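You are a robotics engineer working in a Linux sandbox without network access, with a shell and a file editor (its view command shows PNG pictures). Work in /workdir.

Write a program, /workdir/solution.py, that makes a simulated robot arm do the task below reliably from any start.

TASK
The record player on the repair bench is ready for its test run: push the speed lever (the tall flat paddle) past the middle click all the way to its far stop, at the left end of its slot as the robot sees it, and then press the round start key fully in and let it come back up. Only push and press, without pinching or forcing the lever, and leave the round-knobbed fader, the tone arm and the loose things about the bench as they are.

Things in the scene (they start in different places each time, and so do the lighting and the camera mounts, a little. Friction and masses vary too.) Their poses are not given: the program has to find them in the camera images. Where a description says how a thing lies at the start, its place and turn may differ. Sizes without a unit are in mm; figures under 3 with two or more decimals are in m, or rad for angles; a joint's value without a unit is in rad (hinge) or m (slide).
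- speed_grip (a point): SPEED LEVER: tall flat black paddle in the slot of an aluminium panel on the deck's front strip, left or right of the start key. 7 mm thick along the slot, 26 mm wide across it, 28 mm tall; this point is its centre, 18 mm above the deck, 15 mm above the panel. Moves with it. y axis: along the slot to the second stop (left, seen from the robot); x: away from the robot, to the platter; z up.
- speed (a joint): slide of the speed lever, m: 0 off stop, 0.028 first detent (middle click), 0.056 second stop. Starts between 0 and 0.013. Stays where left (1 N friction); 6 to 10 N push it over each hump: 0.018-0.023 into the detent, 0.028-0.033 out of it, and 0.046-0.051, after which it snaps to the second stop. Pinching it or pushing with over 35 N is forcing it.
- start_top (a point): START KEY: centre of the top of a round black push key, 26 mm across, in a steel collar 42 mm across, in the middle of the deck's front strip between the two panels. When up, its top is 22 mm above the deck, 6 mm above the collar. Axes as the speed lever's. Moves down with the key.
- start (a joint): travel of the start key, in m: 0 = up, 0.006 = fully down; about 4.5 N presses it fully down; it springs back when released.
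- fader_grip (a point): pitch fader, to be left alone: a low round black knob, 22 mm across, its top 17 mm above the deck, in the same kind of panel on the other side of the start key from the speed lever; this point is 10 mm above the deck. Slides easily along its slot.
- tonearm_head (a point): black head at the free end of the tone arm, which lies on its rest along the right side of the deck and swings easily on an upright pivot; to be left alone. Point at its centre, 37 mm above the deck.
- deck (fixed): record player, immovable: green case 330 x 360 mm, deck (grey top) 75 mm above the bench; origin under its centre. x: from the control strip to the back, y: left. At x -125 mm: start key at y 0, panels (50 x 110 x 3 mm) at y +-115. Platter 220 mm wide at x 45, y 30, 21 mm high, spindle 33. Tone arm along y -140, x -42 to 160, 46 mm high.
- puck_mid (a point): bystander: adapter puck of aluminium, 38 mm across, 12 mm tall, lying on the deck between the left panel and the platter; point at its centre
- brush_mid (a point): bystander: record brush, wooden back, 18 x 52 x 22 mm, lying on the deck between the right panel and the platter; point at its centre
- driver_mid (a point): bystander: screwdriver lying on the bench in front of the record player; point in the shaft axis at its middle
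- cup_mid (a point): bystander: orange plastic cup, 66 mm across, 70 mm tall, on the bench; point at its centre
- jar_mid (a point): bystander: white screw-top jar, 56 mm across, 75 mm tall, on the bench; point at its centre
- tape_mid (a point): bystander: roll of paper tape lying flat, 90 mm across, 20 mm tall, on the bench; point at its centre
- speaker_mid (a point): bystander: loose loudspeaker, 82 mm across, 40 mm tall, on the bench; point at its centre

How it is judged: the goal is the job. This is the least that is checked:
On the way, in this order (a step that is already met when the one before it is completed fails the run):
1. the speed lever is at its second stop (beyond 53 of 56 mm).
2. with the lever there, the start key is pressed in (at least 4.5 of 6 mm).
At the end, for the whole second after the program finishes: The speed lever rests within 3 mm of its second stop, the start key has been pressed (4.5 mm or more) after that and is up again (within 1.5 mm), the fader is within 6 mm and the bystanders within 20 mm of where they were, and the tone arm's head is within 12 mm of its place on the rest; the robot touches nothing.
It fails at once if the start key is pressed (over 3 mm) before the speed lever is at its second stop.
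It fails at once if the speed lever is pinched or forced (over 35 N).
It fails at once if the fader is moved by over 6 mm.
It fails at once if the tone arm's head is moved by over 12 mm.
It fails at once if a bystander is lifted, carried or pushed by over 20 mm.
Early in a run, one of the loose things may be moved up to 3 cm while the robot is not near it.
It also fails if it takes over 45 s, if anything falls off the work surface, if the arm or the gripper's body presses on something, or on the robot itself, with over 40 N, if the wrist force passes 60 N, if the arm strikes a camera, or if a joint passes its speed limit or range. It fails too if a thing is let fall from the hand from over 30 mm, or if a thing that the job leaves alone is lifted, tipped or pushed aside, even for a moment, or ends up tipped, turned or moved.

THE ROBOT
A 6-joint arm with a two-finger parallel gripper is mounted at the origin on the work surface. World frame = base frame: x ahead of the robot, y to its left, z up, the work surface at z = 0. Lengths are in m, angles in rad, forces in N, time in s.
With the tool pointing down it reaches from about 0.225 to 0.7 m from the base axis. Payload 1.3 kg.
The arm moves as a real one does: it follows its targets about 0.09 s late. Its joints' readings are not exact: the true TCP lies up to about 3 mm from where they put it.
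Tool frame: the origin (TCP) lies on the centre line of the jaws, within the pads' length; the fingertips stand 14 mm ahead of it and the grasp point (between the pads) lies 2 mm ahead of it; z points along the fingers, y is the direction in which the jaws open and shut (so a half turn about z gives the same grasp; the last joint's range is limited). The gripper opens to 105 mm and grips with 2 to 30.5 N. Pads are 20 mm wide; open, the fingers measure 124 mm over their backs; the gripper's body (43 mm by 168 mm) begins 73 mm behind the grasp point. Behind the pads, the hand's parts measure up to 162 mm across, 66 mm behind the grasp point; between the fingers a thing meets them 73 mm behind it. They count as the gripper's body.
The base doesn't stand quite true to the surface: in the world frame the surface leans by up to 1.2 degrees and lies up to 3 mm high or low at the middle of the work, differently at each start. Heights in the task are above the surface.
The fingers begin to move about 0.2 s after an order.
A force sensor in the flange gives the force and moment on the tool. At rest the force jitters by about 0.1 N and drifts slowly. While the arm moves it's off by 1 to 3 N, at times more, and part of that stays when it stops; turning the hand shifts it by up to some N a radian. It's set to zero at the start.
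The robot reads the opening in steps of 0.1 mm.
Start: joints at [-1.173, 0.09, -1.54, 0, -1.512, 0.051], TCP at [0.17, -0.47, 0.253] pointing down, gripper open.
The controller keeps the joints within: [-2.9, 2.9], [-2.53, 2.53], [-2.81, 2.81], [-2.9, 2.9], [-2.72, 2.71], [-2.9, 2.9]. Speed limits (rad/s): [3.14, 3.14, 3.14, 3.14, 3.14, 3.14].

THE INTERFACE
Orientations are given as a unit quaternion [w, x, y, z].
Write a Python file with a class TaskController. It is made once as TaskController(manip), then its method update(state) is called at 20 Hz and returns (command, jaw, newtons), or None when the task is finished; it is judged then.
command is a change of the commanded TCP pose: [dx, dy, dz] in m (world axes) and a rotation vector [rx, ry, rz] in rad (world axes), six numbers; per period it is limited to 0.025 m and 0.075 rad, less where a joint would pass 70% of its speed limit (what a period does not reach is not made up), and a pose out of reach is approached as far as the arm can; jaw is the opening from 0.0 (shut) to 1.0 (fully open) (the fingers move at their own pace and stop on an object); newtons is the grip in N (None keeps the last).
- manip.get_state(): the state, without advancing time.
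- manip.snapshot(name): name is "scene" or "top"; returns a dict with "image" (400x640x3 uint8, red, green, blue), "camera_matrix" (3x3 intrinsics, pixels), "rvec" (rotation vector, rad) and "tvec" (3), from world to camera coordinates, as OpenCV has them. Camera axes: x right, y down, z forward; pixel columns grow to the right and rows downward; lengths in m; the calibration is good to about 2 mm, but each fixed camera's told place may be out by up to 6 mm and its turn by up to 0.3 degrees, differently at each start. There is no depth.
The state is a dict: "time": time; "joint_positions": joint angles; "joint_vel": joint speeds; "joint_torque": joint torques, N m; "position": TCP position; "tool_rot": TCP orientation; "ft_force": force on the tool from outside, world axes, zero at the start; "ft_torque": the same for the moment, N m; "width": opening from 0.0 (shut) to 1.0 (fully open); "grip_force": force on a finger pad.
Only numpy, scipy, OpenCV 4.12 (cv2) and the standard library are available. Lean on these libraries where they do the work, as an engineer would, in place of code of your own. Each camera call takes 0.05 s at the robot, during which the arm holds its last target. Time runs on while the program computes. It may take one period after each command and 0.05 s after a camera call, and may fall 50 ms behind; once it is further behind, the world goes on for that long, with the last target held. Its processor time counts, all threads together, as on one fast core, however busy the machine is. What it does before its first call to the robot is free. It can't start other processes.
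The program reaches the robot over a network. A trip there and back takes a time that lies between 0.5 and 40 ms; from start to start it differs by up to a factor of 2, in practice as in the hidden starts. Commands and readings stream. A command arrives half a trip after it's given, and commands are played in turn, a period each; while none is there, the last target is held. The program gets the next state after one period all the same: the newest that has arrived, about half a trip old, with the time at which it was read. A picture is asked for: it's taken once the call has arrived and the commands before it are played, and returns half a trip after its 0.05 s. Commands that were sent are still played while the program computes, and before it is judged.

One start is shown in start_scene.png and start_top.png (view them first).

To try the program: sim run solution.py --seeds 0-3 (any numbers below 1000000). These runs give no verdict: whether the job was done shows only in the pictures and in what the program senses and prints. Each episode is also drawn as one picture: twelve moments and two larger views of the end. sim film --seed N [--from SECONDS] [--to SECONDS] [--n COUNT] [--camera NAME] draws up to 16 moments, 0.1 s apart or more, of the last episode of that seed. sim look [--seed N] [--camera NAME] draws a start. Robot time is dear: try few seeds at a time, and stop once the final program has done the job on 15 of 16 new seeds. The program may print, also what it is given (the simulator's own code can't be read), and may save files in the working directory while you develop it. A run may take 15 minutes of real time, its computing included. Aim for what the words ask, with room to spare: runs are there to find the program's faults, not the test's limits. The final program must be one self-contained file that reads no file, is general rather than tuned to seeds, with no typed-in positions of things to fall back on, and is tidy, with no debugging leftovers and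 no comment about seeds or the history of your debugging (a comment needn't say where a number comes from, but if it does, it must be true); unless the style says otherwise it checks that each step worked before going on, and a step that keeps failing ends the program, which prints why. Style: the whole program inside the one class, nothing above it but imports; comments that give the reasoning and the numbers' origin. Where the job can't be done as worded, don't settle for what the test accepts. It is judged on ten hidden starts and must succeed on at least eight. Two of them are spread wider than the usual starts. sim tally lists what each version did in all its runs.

View /workdir/start_scene.png

View /workdir/start_top.png

```bash
cd /workdir; ls -la; sim --help; sim run --help; sim look --help; sim film --help; python3 -c "import sys,cv2,scipy;print(sys.version,cv2.__version__,scipy.__version__)"; nproc
```

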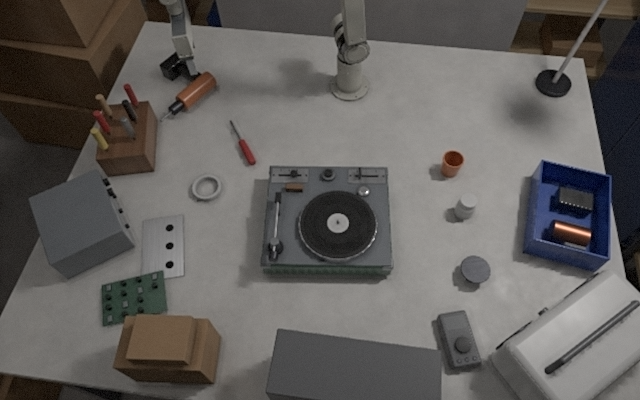

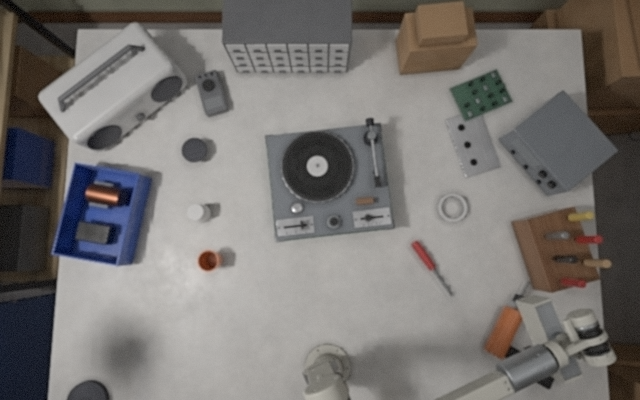

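```text
total 684
drwxr-xr-x  3 agent agent   4096 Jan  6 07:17 .
drwxr-xr-x 23 root  root    4096 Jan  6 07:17 ..
drwxr-xr-x  2 agent agent   4096 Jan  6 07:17 pics
-rw-r--r--  1 agent agent 340996 Jan  1  1970 start_scene.png
-rw-r--r--  1 agent agent 342034 Jan  1  1970 start_top.png
usage: sim [-h] {run,look,film,tally} ...

positional arguments:
  {run,look,film,tally}

options:
  -h, --help            show this help message and exit
usage: sim run [-h] [--seeds SEEDS] [--film] program

positional arguments:
  program

options:
  -h, --help     show this help message and exit
  --seeds SEEDS
  --film
usage: sim look [-h] [--seed SEED] [--camera CAMERA]

options:
  -h, --help       show this help message and exit
  --seed SEED
  --camera CAMERA
usage: sim film [-h] [--seed SEED] [--from START] [--to STOP] [--n N]
                [--camera CAMERA]

options:
  -h, --help       show this help message and exit
  --seed SEED
  --from START
  --to STOP
  --n N
  --camera CAMERA
3.13.15 (main, Aug  5 2026, 12:25:43) [GCC 15.3.0] 4.12.0 1.16.1
4
```

```bash
cd /workdir; mkdir -p dev data; cat > dev/grab.py <<'E'
import numpy as np, pickle, time, os
class TaskController:
    def __init__(s, manip):
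        s.m=manip
    def update(s, st):
        d={'state':st}
        for n in ('scene','top'):
            d[n]=[s.m.snapshot(n) for _ in range(3)]
        k=len(os.listdir('/workdir/data'))
        pickle.dump(d,open(f'/workdir/data/g{k:03d}.pkl','wb'))
        print(k, st)
        for n in ('scene','top'): print({a:b for a,b in d[n][0].items() if a!='image'})
        return None
E
sim run dev/grab.py --seeds 0-1; ls data pics; sim look --seed 2; sim tally
```

```text
seed 0: ran (1.8 s)
  peaks (forces smoothed over 0.04 s; joint_speed as a share of its limit): {'wrist_N': 0.02, 'joint_speed': 0.0}
  printed:
    0 {'time': 0.0, 'joint_positions': array([-1.17250552e+00,  9.09329382e-02, -1.53979925e+00,  1.24681814e-04,
           -1.51150332e+00,  5.04756441e-02]), 'joint_vel': array([ 3.27561709e-04, -2.04910217e-04,  3.06784348e-04, -1.04447434e-04,
           -1.13894427e-03,  3.90769846e-05]), 'joint_torque': array([-4.33046301e-02, -1.16176274e+01,  1.01912690e+01, -3.50023393e-01,
            1.07457131e-02,  2.04099479e-03]), 'position': array([ 0.17044607, -0.47003697,  0.25218341]), 'tool_rot': array([-2.23705880e-04,  8.18791027e-01, -5.74091585e-01, -2.39049113e-04]), 'ft_force': array([0., 0., 0.]), 'ft_torque': array([-5.06505935e-05, -7.12670032e-04,  4.31101514e-04]), 'grip_force': 0.0, 'width': 1.0001903674090997}
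    {'camera_matrix': array([[491.53864017,   0.        , 325.06521633],
           [  0.        , 491.53864017, 189.94047969],
           [  0.        ,   0.        ,   1.        ]]), 'rvec': array([ 1.78317103,  2.06108547, -0.54890973]), 'tvec': array([ 0.05979034, -0.37431479,  1.75094971])}
    {'camera_matrix': array([[389.33237906,   0.        , 321.76063539],
           [  0.        , 389.33237906, 201.28377974],
           [  0.        ,   0.        ,   1.        ]]), 'rvec': array([ 2.14027519, -2.15733541,  0.13322347]), 'tvec': array([-0.00576551,  0.5163165 ,  1.16767176])}
seed 1: ran (1.75 s)
  peaks (forces smoothed over 0.04 s; joint_speed as a share of its limit): {'wrist_N': 0.02, 'joint_speed': 0.0}
  printed:
    1 {'time': 0.0, 'joint_positions': array([-1.17250875e+00,  9.09502456e-02, -1.53981503e+00,  1.04190522e-04,
           -1.51149808e+00,  5.05056921e-02]), 'joint_vel': array([-5.26788525e-04, -5.02600543e-05,  7.85568666e-05, -1.95153116e-05,
            4.34604490e-04,  2.48408560e-04]), 'joint_torque': array([ 1.50664902e-01, -9.16055397e+00,  1.01836003e+01, -3.22939405e-01,
            8.20045160e-03,  4.68380808e-03]), 'position': array([ 0.17043838, -0.47003712,  0.25216808]), 'tool_rot': array([-2.22449833e-04,  8.18781819e-01, -5.74104710e-01, -2.56281625e-04]), 'ft_force': array([0., 0., 0.]), 'ft_torque': array([0.00826025, 0.00550652, 0.00311255]), 'grip_force': 0.0, 'width': 1.0001903674090997}
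    {'camera_matrix': array([[491.53864017,   0.        , 325.06521633],
           [  0.        , 491.53864017, 189.94047969],
           [  0.        ,   0.        ,   1.        ]]), 'rvec': array([ 1.81239375,  2.00477197, -0.57171896]), 'tvec': array([ 0.03172552, -0.37864158,  1.72688078])}
    {'camera_matrix': array([[389.33237906,   0.        , 321.76063539],
           [  0.        , 389.33237906, 201.28377974],
           [  0.        ,   0.        ,   1.        ]]), 'rvec': array([ 2.13440176, -2.17791138,  0.1343971 ]), 'tvec': array([0.01580967, 0.512939  , 1.19159022])}
2 run
data:
g000.pkl
g001.pkl

pics:
picture: /workdir/pics/look_1.png
version 1, dev/grab.py: 2 runs, on seeds 0-1; peak wrist force 0 N, highest fall 0 mm, largest shift of a thing to be left alone 0 mm
The program as it stands hasn't run.
```

View /workdir/pics/look_1.png

```bash
cd /workdir; cat > dev/v.py <<'E'
import numpy as np, cv2, pickle, sys
def rect(s,z,x0=.28,x1=.80,y0=-.3,y1=.3,res=.00075,img=None):
    xs=np.arange(x1,x0,-res); ys=np.arange(y1,y0,-res)
    Y,X=np.meshgrid(ys,xs)
    P=np.stack([X,Y,np.full_like(X,z)],-1).reshape(-1,3)
    R=cv2.Rodrigues(s['rvec'])[0]
    p=(P@R.T+s['tvec'])@s['camera_matrix'].T
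    p=(p[:,:2]/p[:,2:]).reshape(*X.shape,2).astype('f4')
    return cv2.remap(s['image'] if img is None else img,p[...,0],p[...,1],cv2.INTER_CUBIC)
if __name__=='__main__':
  rows=[]
  for k in sys.argv[1:]:
    d=pickle.load(open(f'data/g{int(k):03d}.pkl','rb'))
    r=[]
    for n in('top','scene'):
        s=d[n][0]
        R=cv2.Rodrigues(s['rvec'])[0]; print(n,-R.T@s['tvec'], np.std(d[n][0]['image'].astype(float)-d[n][1]['image'])/1.41)
        r.append(rect(s,.075))
    rows.append(np.hstack(r))
  cv2.imwrite('pics/v.png',np.clip(np.vstack(rows)[...,::-1]*1.4,0,255).astype('u1'))
E
python3 dev/v.py 0 1
```

View /workdir/pics/v.png

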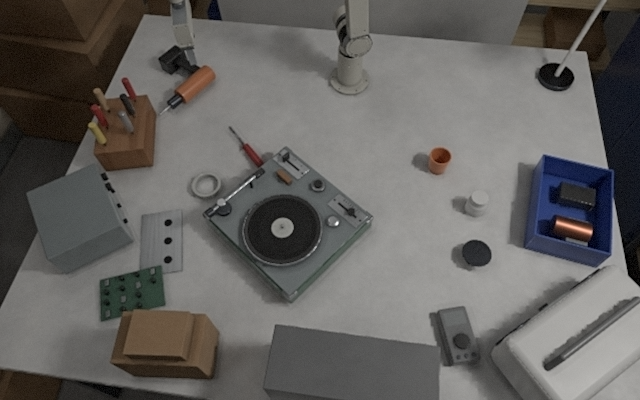

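```text
top [ 0.35744948 -0.0196247   1.22552766] 1.9773611845967527
scene [1.21488348 0.0877033  1.31372661] 1.94542057600873
top [0.36015052 0.00595639 1.2463947 ] 2.061708389326726
scene [1.23816906 0.08229547 1.25962614] 1.9394567069083926
```

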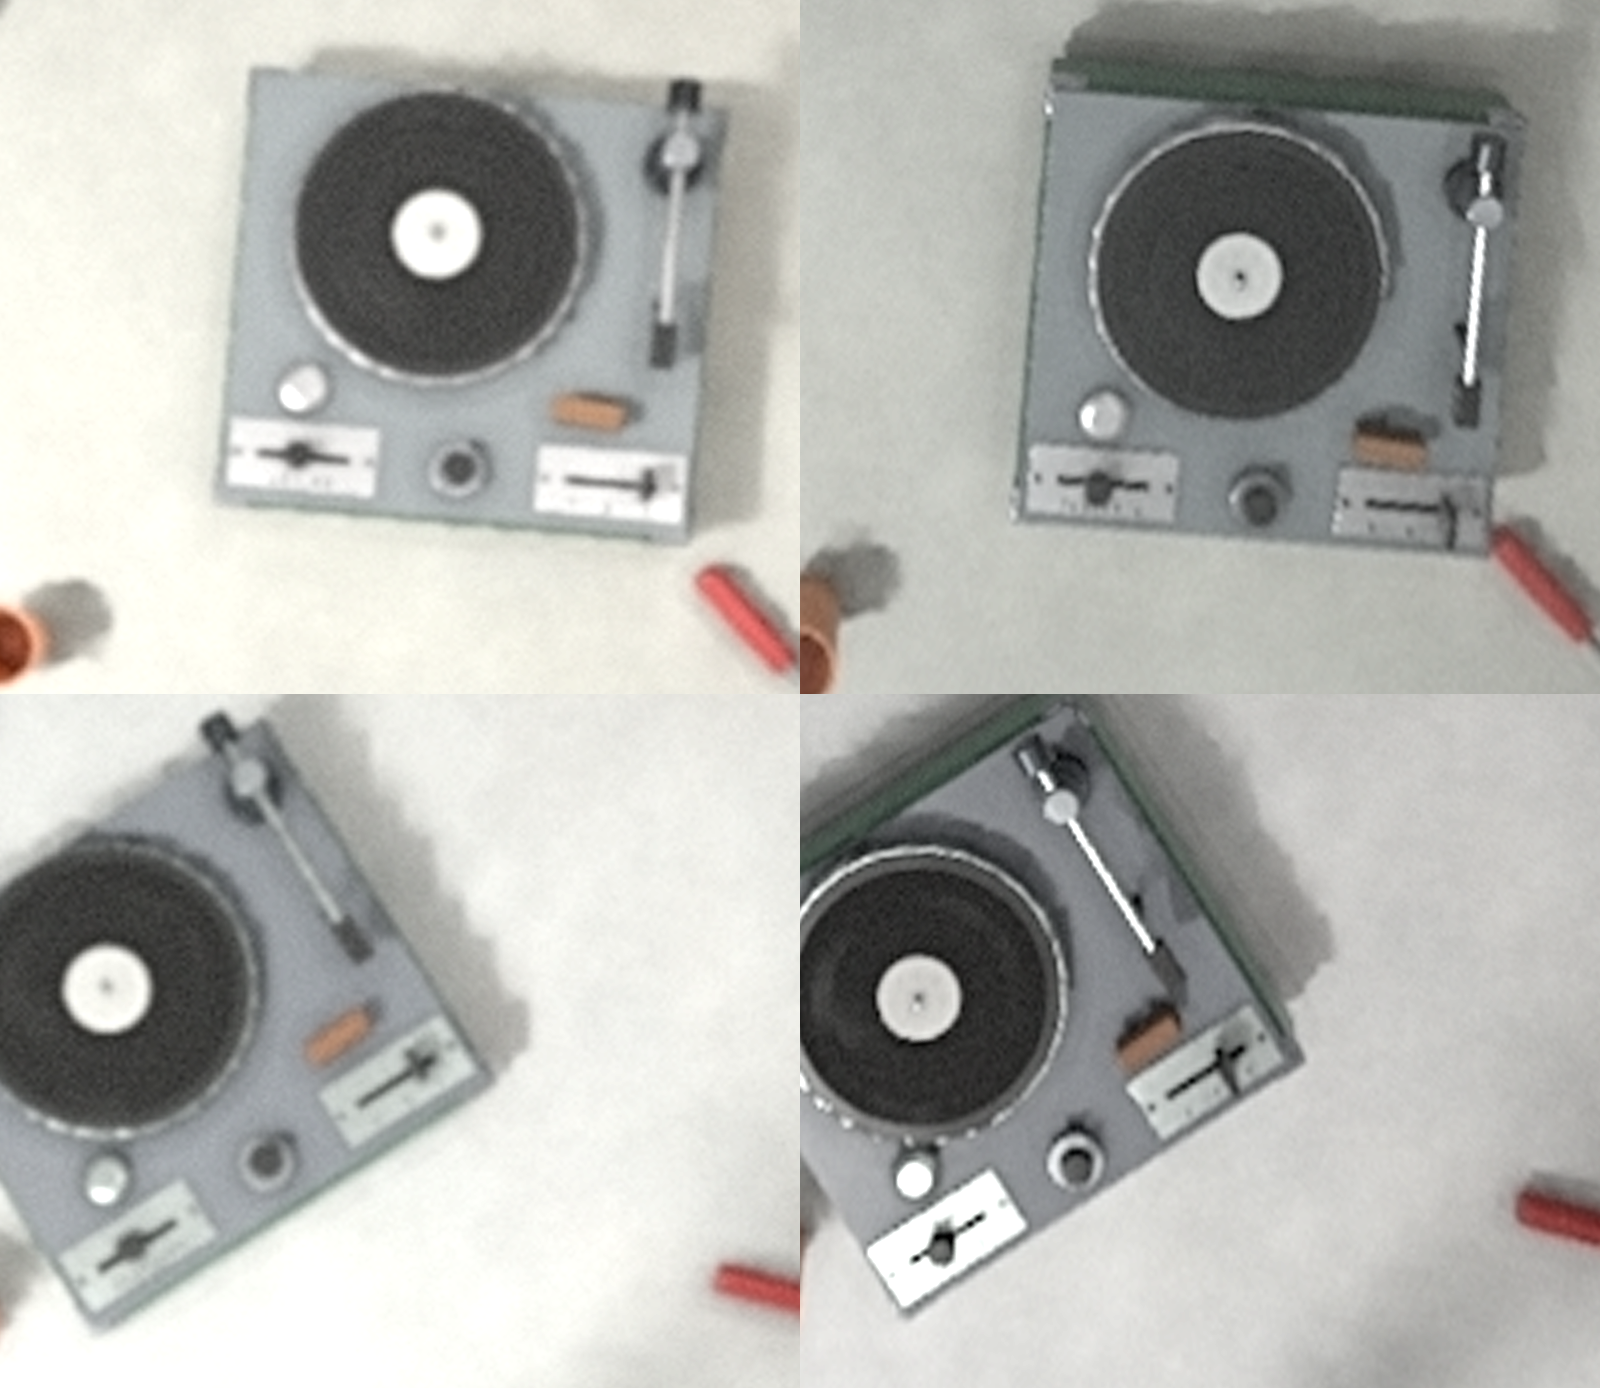

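```bash
cd /workdir; for s in $(seq 2 25); do sim look --seed $s --camera top | sed 's/picture: //' | xargs -I{} mv {} pics/top_$s.png; done; python3 - <<'E'
import cv2,numpy as np
ims=[cv2.imread(f'/workdir/pics/top_{s}.png') for s in range(2,26)]
print(ims[0].shape)
ims=[cv2.putText(i[60:330,170:490].copy(),str(k+2),(5,20),0,.7,(0,0,255),2) for k,i in enumerate(ims)]
cv2.imwrite('/workdir/pics/v.png',np.vstack([np.hstack(ims[i:i+6]) for i in range(0,24,6)]))
E
sim tally
```

View /workdir/pics/v.png

```text
(400, 640, 3)
version 1, dev/grab.py: 2 runs, on seeds 0-1; peak wrist force 0 N, highest fall 0 mm, largest shift of a thing to be left alone 0 mm
The program as it stands hasn't run.
```

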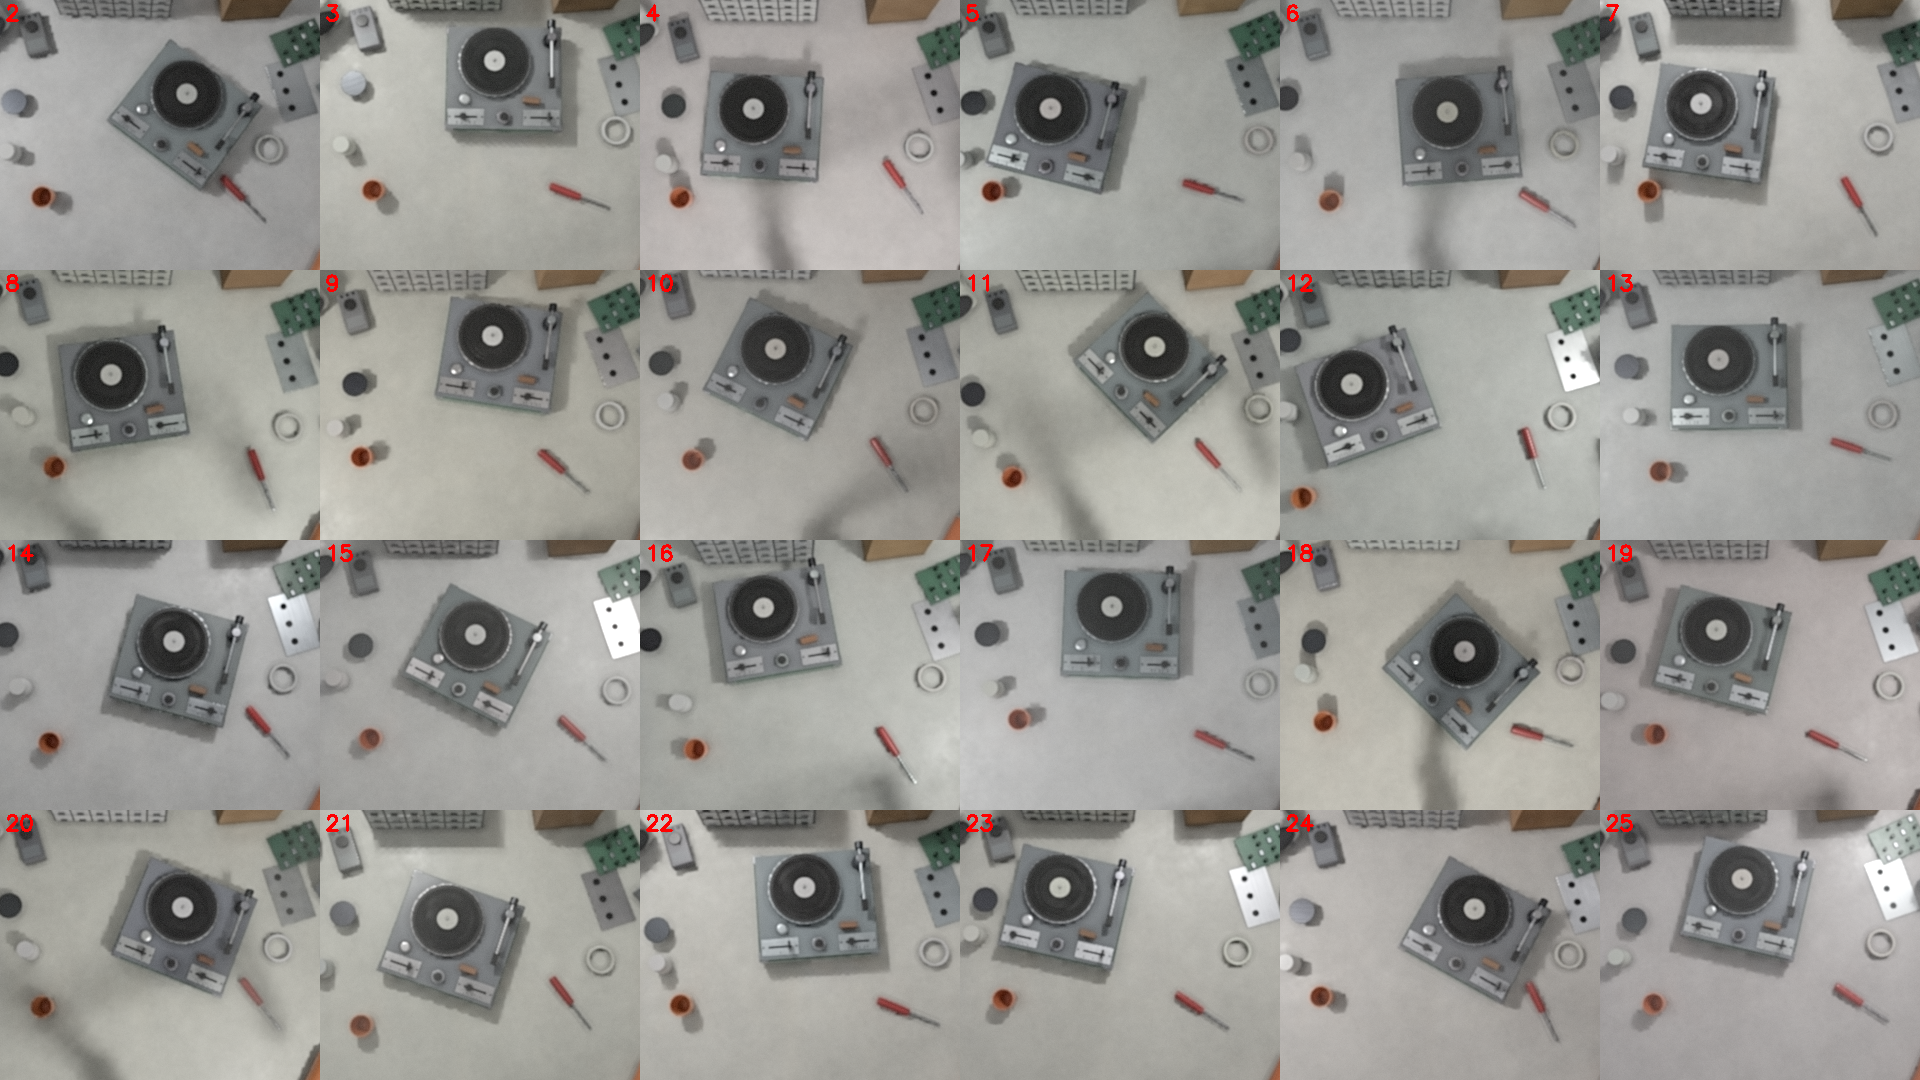

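```bash
cd /workdir; sed -i '/print/d' dev/grab.py; for s in 3 6 8 11 12 17 18 21; do sim run dev/grab.py --seeds $s | head -1; done; cat > dev/v2.py <<'E'
import sys; sys.path.insert(0,'dev')
from v import *
rows=[]
for k in range(2,10):
    d=pickle.load(open(f'data/g{k:03d}.pkl','rb'))
    rows.append(np.hstack([rect(d[n][0],.075,.22,.8,-.38,.38,.0015,np.mean([s['image'] for s in d[n]],0).astype('f4')) for n in ('top','scene')]))
cv2.imwrite('pics/v.png',np.clip(np.hstack([np.vstack(rows[:4]),np.vstack(rows[4:])])[...,::-1]*1.3,0,255).astype('u1'))
E
python3 dev/v2.py
```

View /workdir/pics/v.png

```text
seed 3: ran (1.84 s)
seed 6: ran (1.82 s)
seed 8: ran (1.81 s)
seed 11: ran (1.83 s)
seed 12: ran (1.82 s)
seed 17: ran (1.78 s)
seed 18: ran (1.83 s)
seed 21: ran (1.83 s)
```

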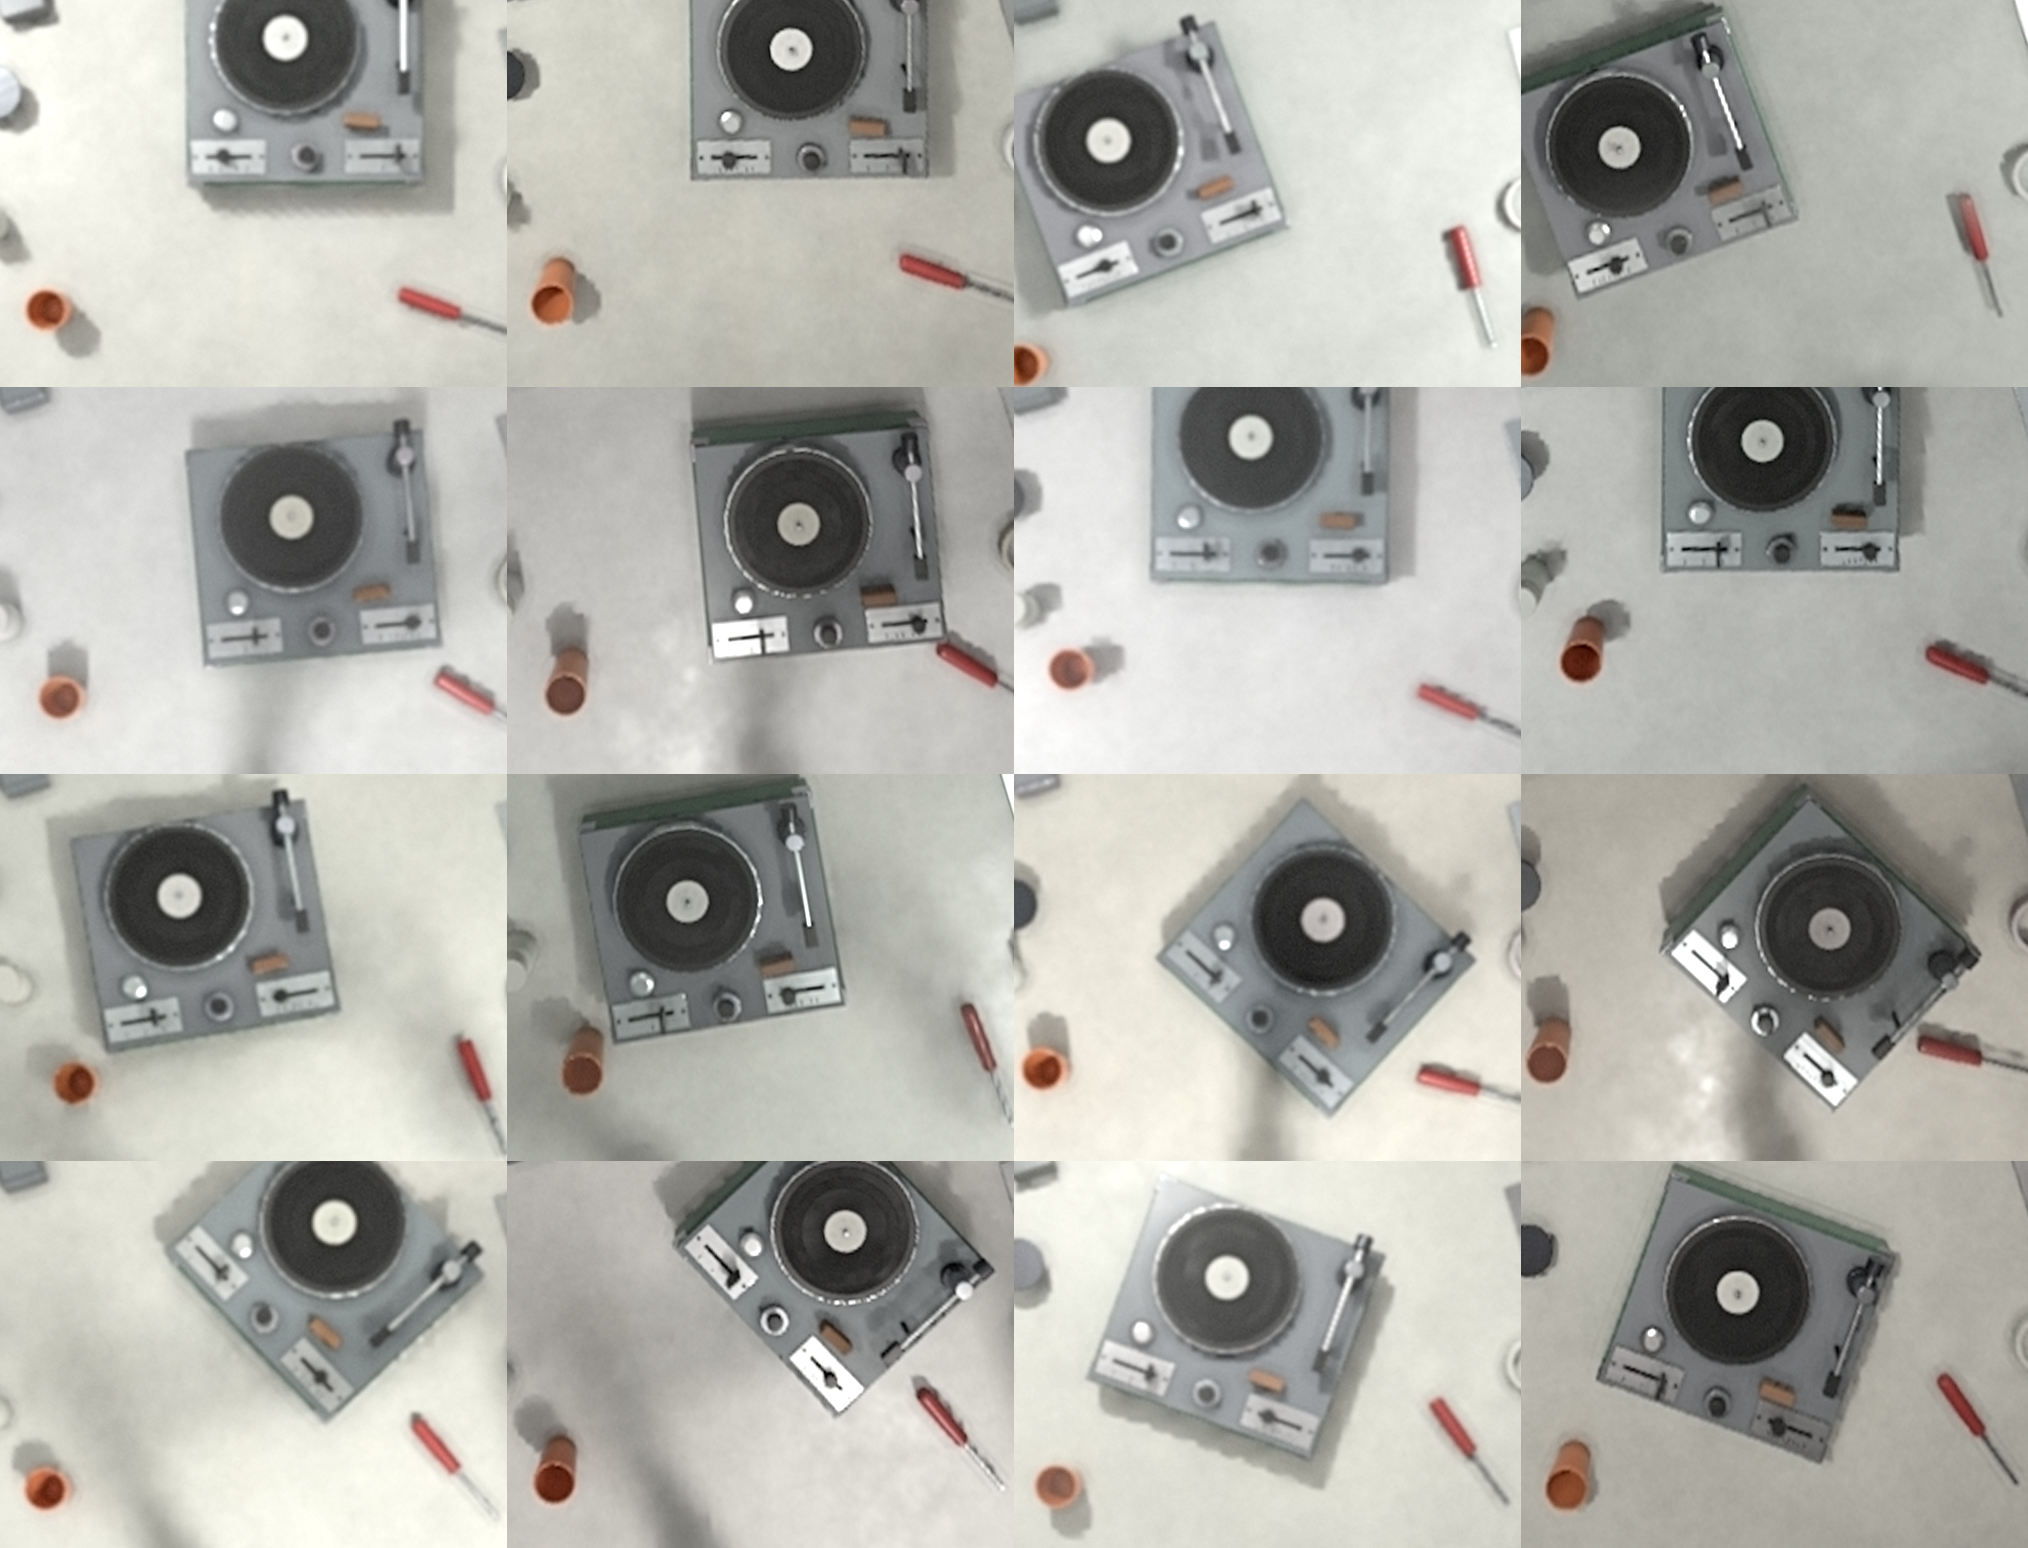

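```bash
cd /workdir; cat > dev/p.py <<'E'
import numpy as np, cv2, pickle, sys, time
from scipy.optimize import minimize
def cam(shots):
    s=shots[0]; R=cv2.Rodrigues(s['rvec'])[0]
    g=np.mean([x['image'] for x in shots],(0,3)).astype('f4')
    return dict(g=g,P=s['camera_matrix']@np.c_[R,s['tvec']],eye=-R.T@s['tvec'])
def view(c,pose,xs,ys,z):
    x,y,a=pose
    X,Y=np.meshgrid(xs,ys,indexing='ij')
    W=np.stack([x+np.cos(a)*X-np.sin(a)*Y,y+np.sin(a)*X+np.cos(a)*Y,np.full_like(X,z+.075),np.ones_like(X)],-1)
    p=W@c['P'].T; p=(p[...,:2]/p[...,2:]).astype('f4')
    return cv2.remap(c['g'],p[...,0],p[...,1],cv2.INTER_CUBIC,borderMode=cv2.BORDER_REPLICATE)
def ax(h,r): return np.arange(-round(h/r),round(h/r)+1)*r
def platter(c):
    r=.002; xs=np.arange(.2,1.0,r); ys=np.arange(-.5,.5,r)
    im=view(c,(0,0,0),xs,ys,.021)
    t=ax(.07,r); T=(np.hypot(*np.meshgrid(t,t))<.033).astype('f4')
    m=cv2.matchTemplate(im,cv2.GaussianBlur(T,(0,0),1),cv2.TM_CCOEFF_NORMED)
    i,j=np.unravel_index(m.argmax(),m.shape); h=len(t)//2
    m2=m.copy(); m2[max(0,i-30):i+30,max(0,j-30):j+30]=0
    return np.array([xs[i+h],ys[j+h]]),m.max(),m2.max()
def ncc(a,b):
    a=a-a.mean(); b=b-b.mean(); return float((a*b).sum()/np.sqrt((a*a).sum()*(b*b).sum()+1e-9))
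r=.001
def blur(m): return cv2.GaussianBlur(m.astype('f4'),(0,0),2.)
def disc(h,rad): t=ax(h,r); return blur(np.hypot(*np.meshgrid(t,t))<rad)
X,Y=np.meshgrid(ax(.012,r),ax(.044,r),indexing='ij')
slot=-blur((abs(X)<.003)&(abs(Y)<.035))
M=[(.045,.03,.021,disc(.045,.033)),(-.125,0,.022,-disc(.017,.013)),(-.125,.115,.003,slot),(-.125,-.115,.003,slot)]
def scores(c,pose):
    return [ncc(view(c,pose,x+ax(T.shape[0]//2*r,r),y+ax(T.shape[1]//2*r,r),z),T) for x,y,z,T in M]
def fit(c):
    p,s,s2=platter(c)
    def po(q):
        a=q[2]; return np.array([q[0]-.045*np.cos(a)+.03*np.sin(a),q[1]-.045*np.sin(a)-.03*np.cos(a),a])
    A=np.radians(np.arange(-90,90,1.)); sc=np.array([sum(scores(c,po([*p,a]))) for a in A]); a=A[sc.argmax()]
    q=np.array([*p,a])
    o=minimize(lambda q:-sum(scores(c,po(q))),q,method='Nelder-Mead',options=dict(initial_simplex=np.vstack([q,q+np.diag([.002,.002,.01])]),xatol=1e-4,fatol=1e-4))
    return po(o.x),(s,s2,sc.max(),sc[abs(A-a)>.15].max())
if __name__=='__main__':
  np.set_printoptions(precision=2,suppress=True,linewidth=200)
  rows=[]
  for k in range(10):
    d=pickle.load(open(f'data/g{k:03d}.pkl','rb')); row=[];ks=[]
    for n in('top','scene'):
        c=cam(d[n]); t=time.time(); pose,s=fit(c)
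        ks.append(np.r_[(pose[:2]-.125*np.array([np.cos(pose[2]),np.sin(pose[2])]))*1e3,np.degrees(pose[2])])
        print(k,n,ks[-1],np.array(s),np.array(scores(c,pose)),round(time.time()-t,2))
        v=view(c,pose,-.125-ax(.032,.0004),-ax(.185,.0004),.003); row.append(v)
    print('    diff',ks[1]-ks[0])
    rows.append(np.hstack(row))
  cv2.imwrite('pics/v.png',np.clip(np.vstack(rows)*1.4,0,255).astype('u1'))
E
python3 dev/p.py
```

View /workdir/pics/v.png

```text
0 top [447.45 -42.92  -5.07] [0.99 0.42 3.31 1.73] [0.98 0.89 0.72 0.74] 0.17
0 scene [431.33 -43.02  -4.58] [0.95 0.43 3.05 1.63] [0.95 0.7  0.7  0.77] 0.16
    diff [-16.12  -0.1    0.49]
1 top [448.83  98.94  32.41] [0.98 0.59 3.28 1.72] [0.98 0.86 0.75 0.78] 0.15
1 scene [458.48  90.99  32.74] [0.95 0.48 2.83 1.79] [0.95 0.61 0.63 0.72] 0.15
    diff [ 9.65 -7.95  0.33]
2 top [565.02 -78.68   0.33] [0.99 0.48 3.05 1.68] [0.98 0.8  0.68 0.76] 0.15
2 scene [567.81 -74.78   0.6 ] [0.95 0.5  2.49 1.62] [0.92 0.8  0.74 0.79] 0.17
    diff [2.79 3.91 0.26]
3 top [ 434.61 -100.97    5.16] [0.98 0.4  3.38 1.65] [0.98 0.93 0.78 0.73] 0.15
3 scene [438.49 -99.65   5.38] [0.95 0.52 2.75 1.51] [0.95 0.48 0.79 0.66] 0.16
    diff [3.88 1.32 0.22]
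4 top [450.85  51.89   9.73] [0.99 0.37 3.33 1.69] [0.99 0.88 0.78 0.75] 0.15
4 scene [459.24  52.79   9.68] [0.94 0.49 2.72 1.44] [0.94 0.51 0.81 0.71] 0.16
    diff [ 8.39  0.9  -0.05]
5 top [563.83 -15.18 -46.69] [0.99 0.39 3.29 1.65] [0.99 0.86 0.74 0.76] 0.16
5 scene [568.96 -17.88 -46.76] [0.94 0.45 2.64 1.65] [0.9  0.71 0.65 0.72] 0.16
    diff [ 5.13 -2.7  -0.08]
6 top [436.2  147.92  20.48] [0.98 0.5  3.31 1.71] [0.99 0.88 0.73 0.78] 0.15
6 scene [443.91 143.5   20.04] [0.94 0.51 2.8  1.82] [0.9  0.8  0.68 0.82] 0.16
    diff [ 7.71 -4.42 -0.44]
7 top [548.52  -4.84  -0.5 ] [0.98 0.47 3.16 1.71] [0.98 0.86 0.72 0.71] 0.14
7 scene [559.61  -9.97   0.15] [0.95 0.41 3.02 1.63] [0.94 0.74 0.81 0.73] 0.16
    diff [11.1  -5.13  0.66]
8 top [432.63  11.39 -42.88] [0.98 0.41 3.4  1.89] [0.98 0.92 0.79 0.72] 0.16
8 scene [438.36  15.41 -42.76] [0.94 0.48 2.34 1.52] [0.88 0.42 0.52 0.72] 0.16
    diff [5.72 4.02 0.11]
9 top [449.91  90.3  -20.  ] [0.97 0.43 2.99 1.75] [0.97 0.86 0.71 0.75] 0.17
9 scene [442.9   86.21 -20.28] [0.96 0.41 3.11 1.44] [0.95 0.75 0.82 0.7 ] 0.15
    diff [-7.01 -4.09 -0.28]
```

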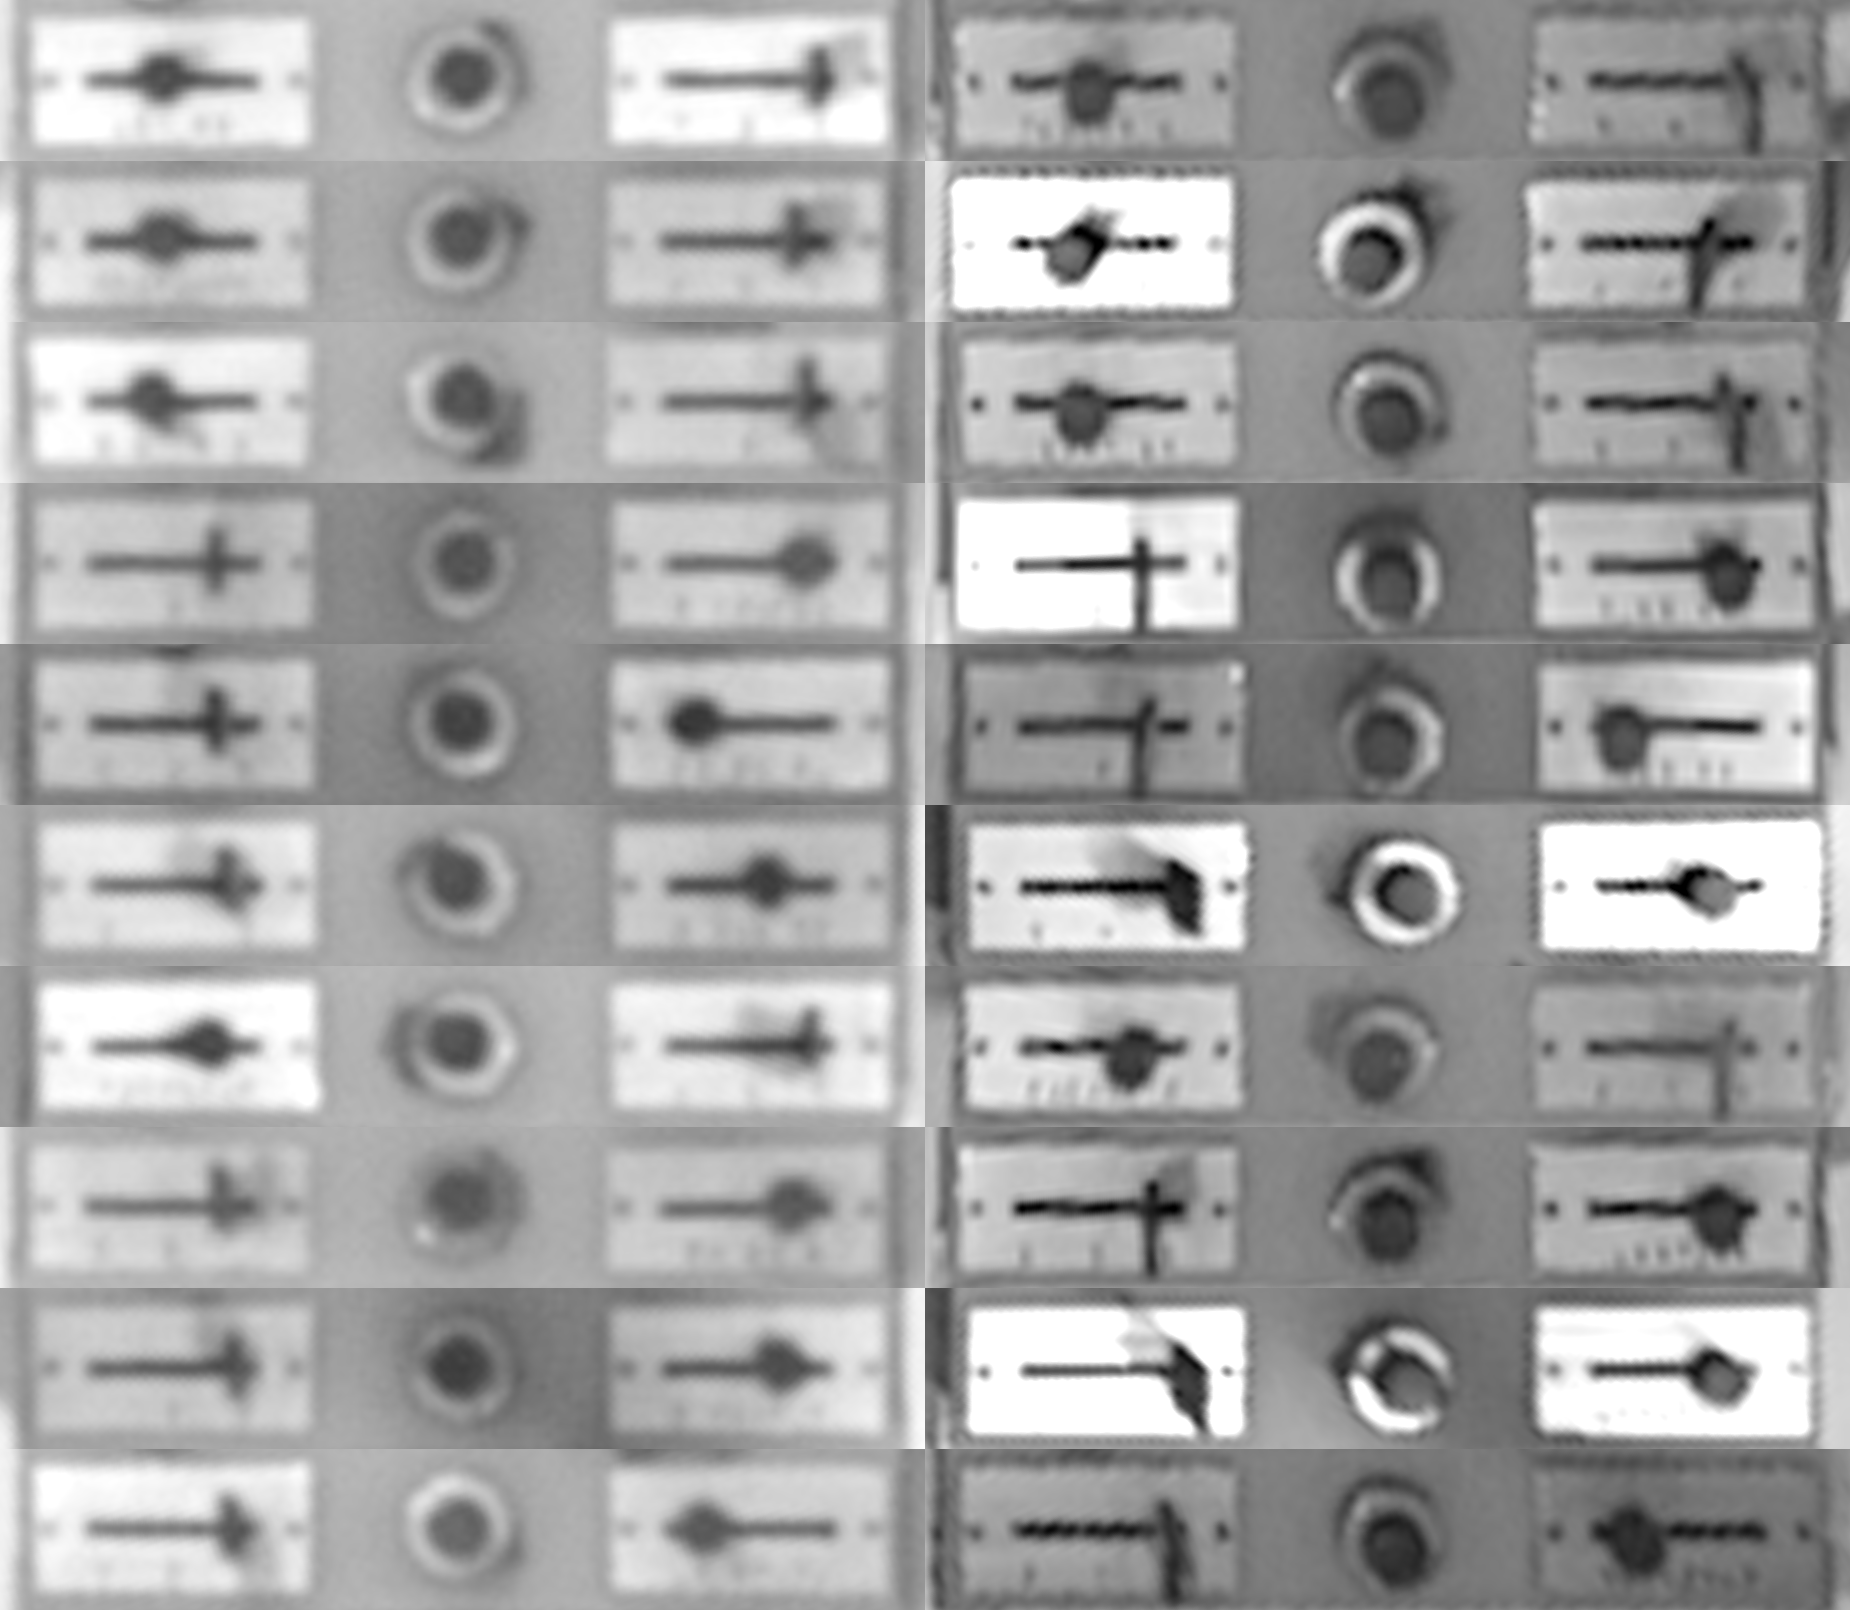

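```bash
cd /workdir; cat > dev/p2.py <<'E'
import sys; sys.path.insert(0,'dev')
from p import *
xs=ax(.022,r); ys=ax(.044,r)
th=np.linspace(0,2*np.pi,24,endpoint=False)
paddle=np.array([[x,y,z] for x in(-.013,.013) for y in(-.0035,.0035) for z in(.004,.032)])
knob=np.array([[.011*np.cos(t),.011*np.sin(t),z] for t in th for z in(.004,.017)])
def scan(c,pose,side,shape,pos):
    im=view(c,pose,-.125+xs,side*.115+ys,.003)
    a=pose[2]; e=c['eye']-[pose[0],pose[1],.075]; e=np.array([np.cos(a)*e[0]+np.sin(a)*e[1]+.125,-np.sin(a)*e[0]+np.cos(a)*e[1]-side*.115,e[2]])
    X,Y=np.meshgrid(xs,ys,indexing='ij'); sl=(abs(X)<.0028)&(abs(Y)<.034)
    out=[]
    for s in pos:
        P=shape+[0,s,0]; q=e[:2]+(P[:,:2]-e[:2])*((e[2]-.003)/(e[2]-P[:,2:]))
        h=cv2.convexHull(np.round(((q-[xs[0],ys[0]])/r)[:,::-1]*4*16+24).astype('i4'))
        m=np.zeros((len(xs)*4,len(ys)*4),'u1'); cv2.fillConvexPoly(m,h,1,8,4)
        m=cv2.resize(m.astype('f4'),(len(ys),len(xs)),interpolation=cv2.INTER_AREA)
        out.append(ncc(im,-blur(np.maximum(m,sl))))
    return np.array(out)
np.set_printoptions(precision=2,suppress=True,linewidth=200)
pos=ax(.034,.001)
for k in range(10):
    d=pickle.load(open(f'data/g{k:03d}.pkl','rb'))
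    for n in('top','scene'):
        c=cam(d[n]); pose,_=fit(c); t=time.time()
        S={(sd,nm):scan(c,pose,sd,sh,pos) for sd in(1,-1) for nm,sh in(('p',paddle),('k',knob))}
        print(k,n.ljust(5),' '.join(f'{a}:{v.max():.2f}@{pos[v.argmax()]*1e3+28:3.0f}' for a,v in S.items()),'margin L %.2f'%(S[1,'p'].max()+S[-1,'k'].max()-S[-1,'p'].max()-S[1,'k'].max()),round(time.time()-t,2))
E
python3 dev/p2.py
```

```text
0 top   (1, 'p'):0.89@ 31 (1, 'k'):0.96@ 31 (-1, 'p'):0.92@  2 (-1, 'k'):0.92@  2 margin L -0.08 0.02
0 scene (1, 'p'):0.83@ 33 (1, 'k'):0.92@ 32 (-1, 'p'):0.87@  3 (-1, 'k'):0.83@  3 margin L -0.13 0.02
1 top   (1, 'p'):0.88@ 30 (1, 'k'):0.95@ 31 (-1, 'p'):0.91@ 10 (-1, 'k'):0.93@  8 margin L -0.06 0.02
1 scene (1, 'p'):0.85@ 31 (1, 'k'):0.92@ 33 (-1, 'p'):0.84@ 12 (-1, 'k'):0.82@ 11 margin L -0.09 0.02
2 top   (1, 'p'):0.83@ 35 (1, 'k'):0.92@ 35 (-1, 'p'):0.88@  8 (-1, 'k'):0.87@  6 margin L -0.11 0.02
2 scene (1, 'p'):0.84@ 36 (1, 'k'):0.95@ 35 (-1, 'p'):0.87@  8 (-1, 'k'):0.86@  5 margin L -0.12 0.02
3 top   (1, 'p'):0.93@ 11 (1, 'k'):0.91@ 11 (-1, 'p'):0.92@  9 (-1, 'k'):0.97@  7 margin L 0.07 0.02
3 scene (1, 'p'):0.89@ 11 (1, 'k'):0.77@  9 (-1, 'p'):0.87@  9 (-1, 'k'):0.94@  9 margin L 0.18 0.02
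4 top   (1, 'p'):0.94@ 10 (1, 'k'):0.92@ 10 (-1, 'p'):0.89@ 51 (-1, 'k'):0.97@ 50 margin L 0.09 0.02
4 scene (1, 'p'):0.88@  9 (1, 'k'):0.79@  8 (-1, 'p'):0.82@ 50 (-1, 'k'):0.92@ 49 margin L 0.19 0.02
5 top   (1, 'p'):0.92@  4 (1, 'k'):0.94@  5 (-1, 'p'):0.89@ 21 (-1, 'k'):0.96@ 21 margin L 0.05 0.02
5 scene (1, 'p'):0.87@  3 (1, 'k'):0.88@  2 (-1, 'p'):0.82@ 26 (-1, 'k'):0.92@ 21 margin L 0.09 0.02
6 top   (1, 'p'):0.88@ 12 (1, 'k'):0.96@ 14 (-1, 'p'):0.88@  6 (-1, 'k'):0.91@  9 margin L -0.06 0.02
6 scene (1, 'p'):0.89@ 11 (1, 'k'):0.94@ 13 (-1, 'p'):0.86@  7 (-1, 'k'):0.79@  9 margin L -0.13 0.02
7 top   (1, 'p'):0.87@  7 (1, 'k'):0.89@  5 (-1, 'p'):0.88@ 13 (-1, 'k'):0.96@ 12 margin L 0.06 0.02
7 scene (1, 'p'):0.89@  6 (1, 'k'):0.80@  4 (-1, 'p'):0.88@ 12 (-1, 'k'):0.95@ 12 margin L 0.16 0.02
8 top   (1, 'p'):0.93@  2 (1, 'k'):0.91@  4 (-1, 'p'):0.83@ 18 (-1, 'k'):0.89@ 17 margin L 0.07 0.02
8 scene (1, 'p'):0.89@ -1 (1, 'k'):0.86@ -3 (-1, 'p'):0.81@ 20 (-1, 'k'):0.93@ 17 margin L 0.14 0.02
9 top   (1, 'p'):0.91@  2 (1, 'k'):0.91@  2 (-1, 'p'):0.90@ 46 (-1, 'k'):0.96@ 46 margin L 0.07 0.02
9 scene (1, 'p'):0.93@  1 (1, 'k'):0.86@  1 (-1, 'p'):0.88@ 48 (-1, 'k'):0.93@ 47 margin L 0.12 0.02
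```

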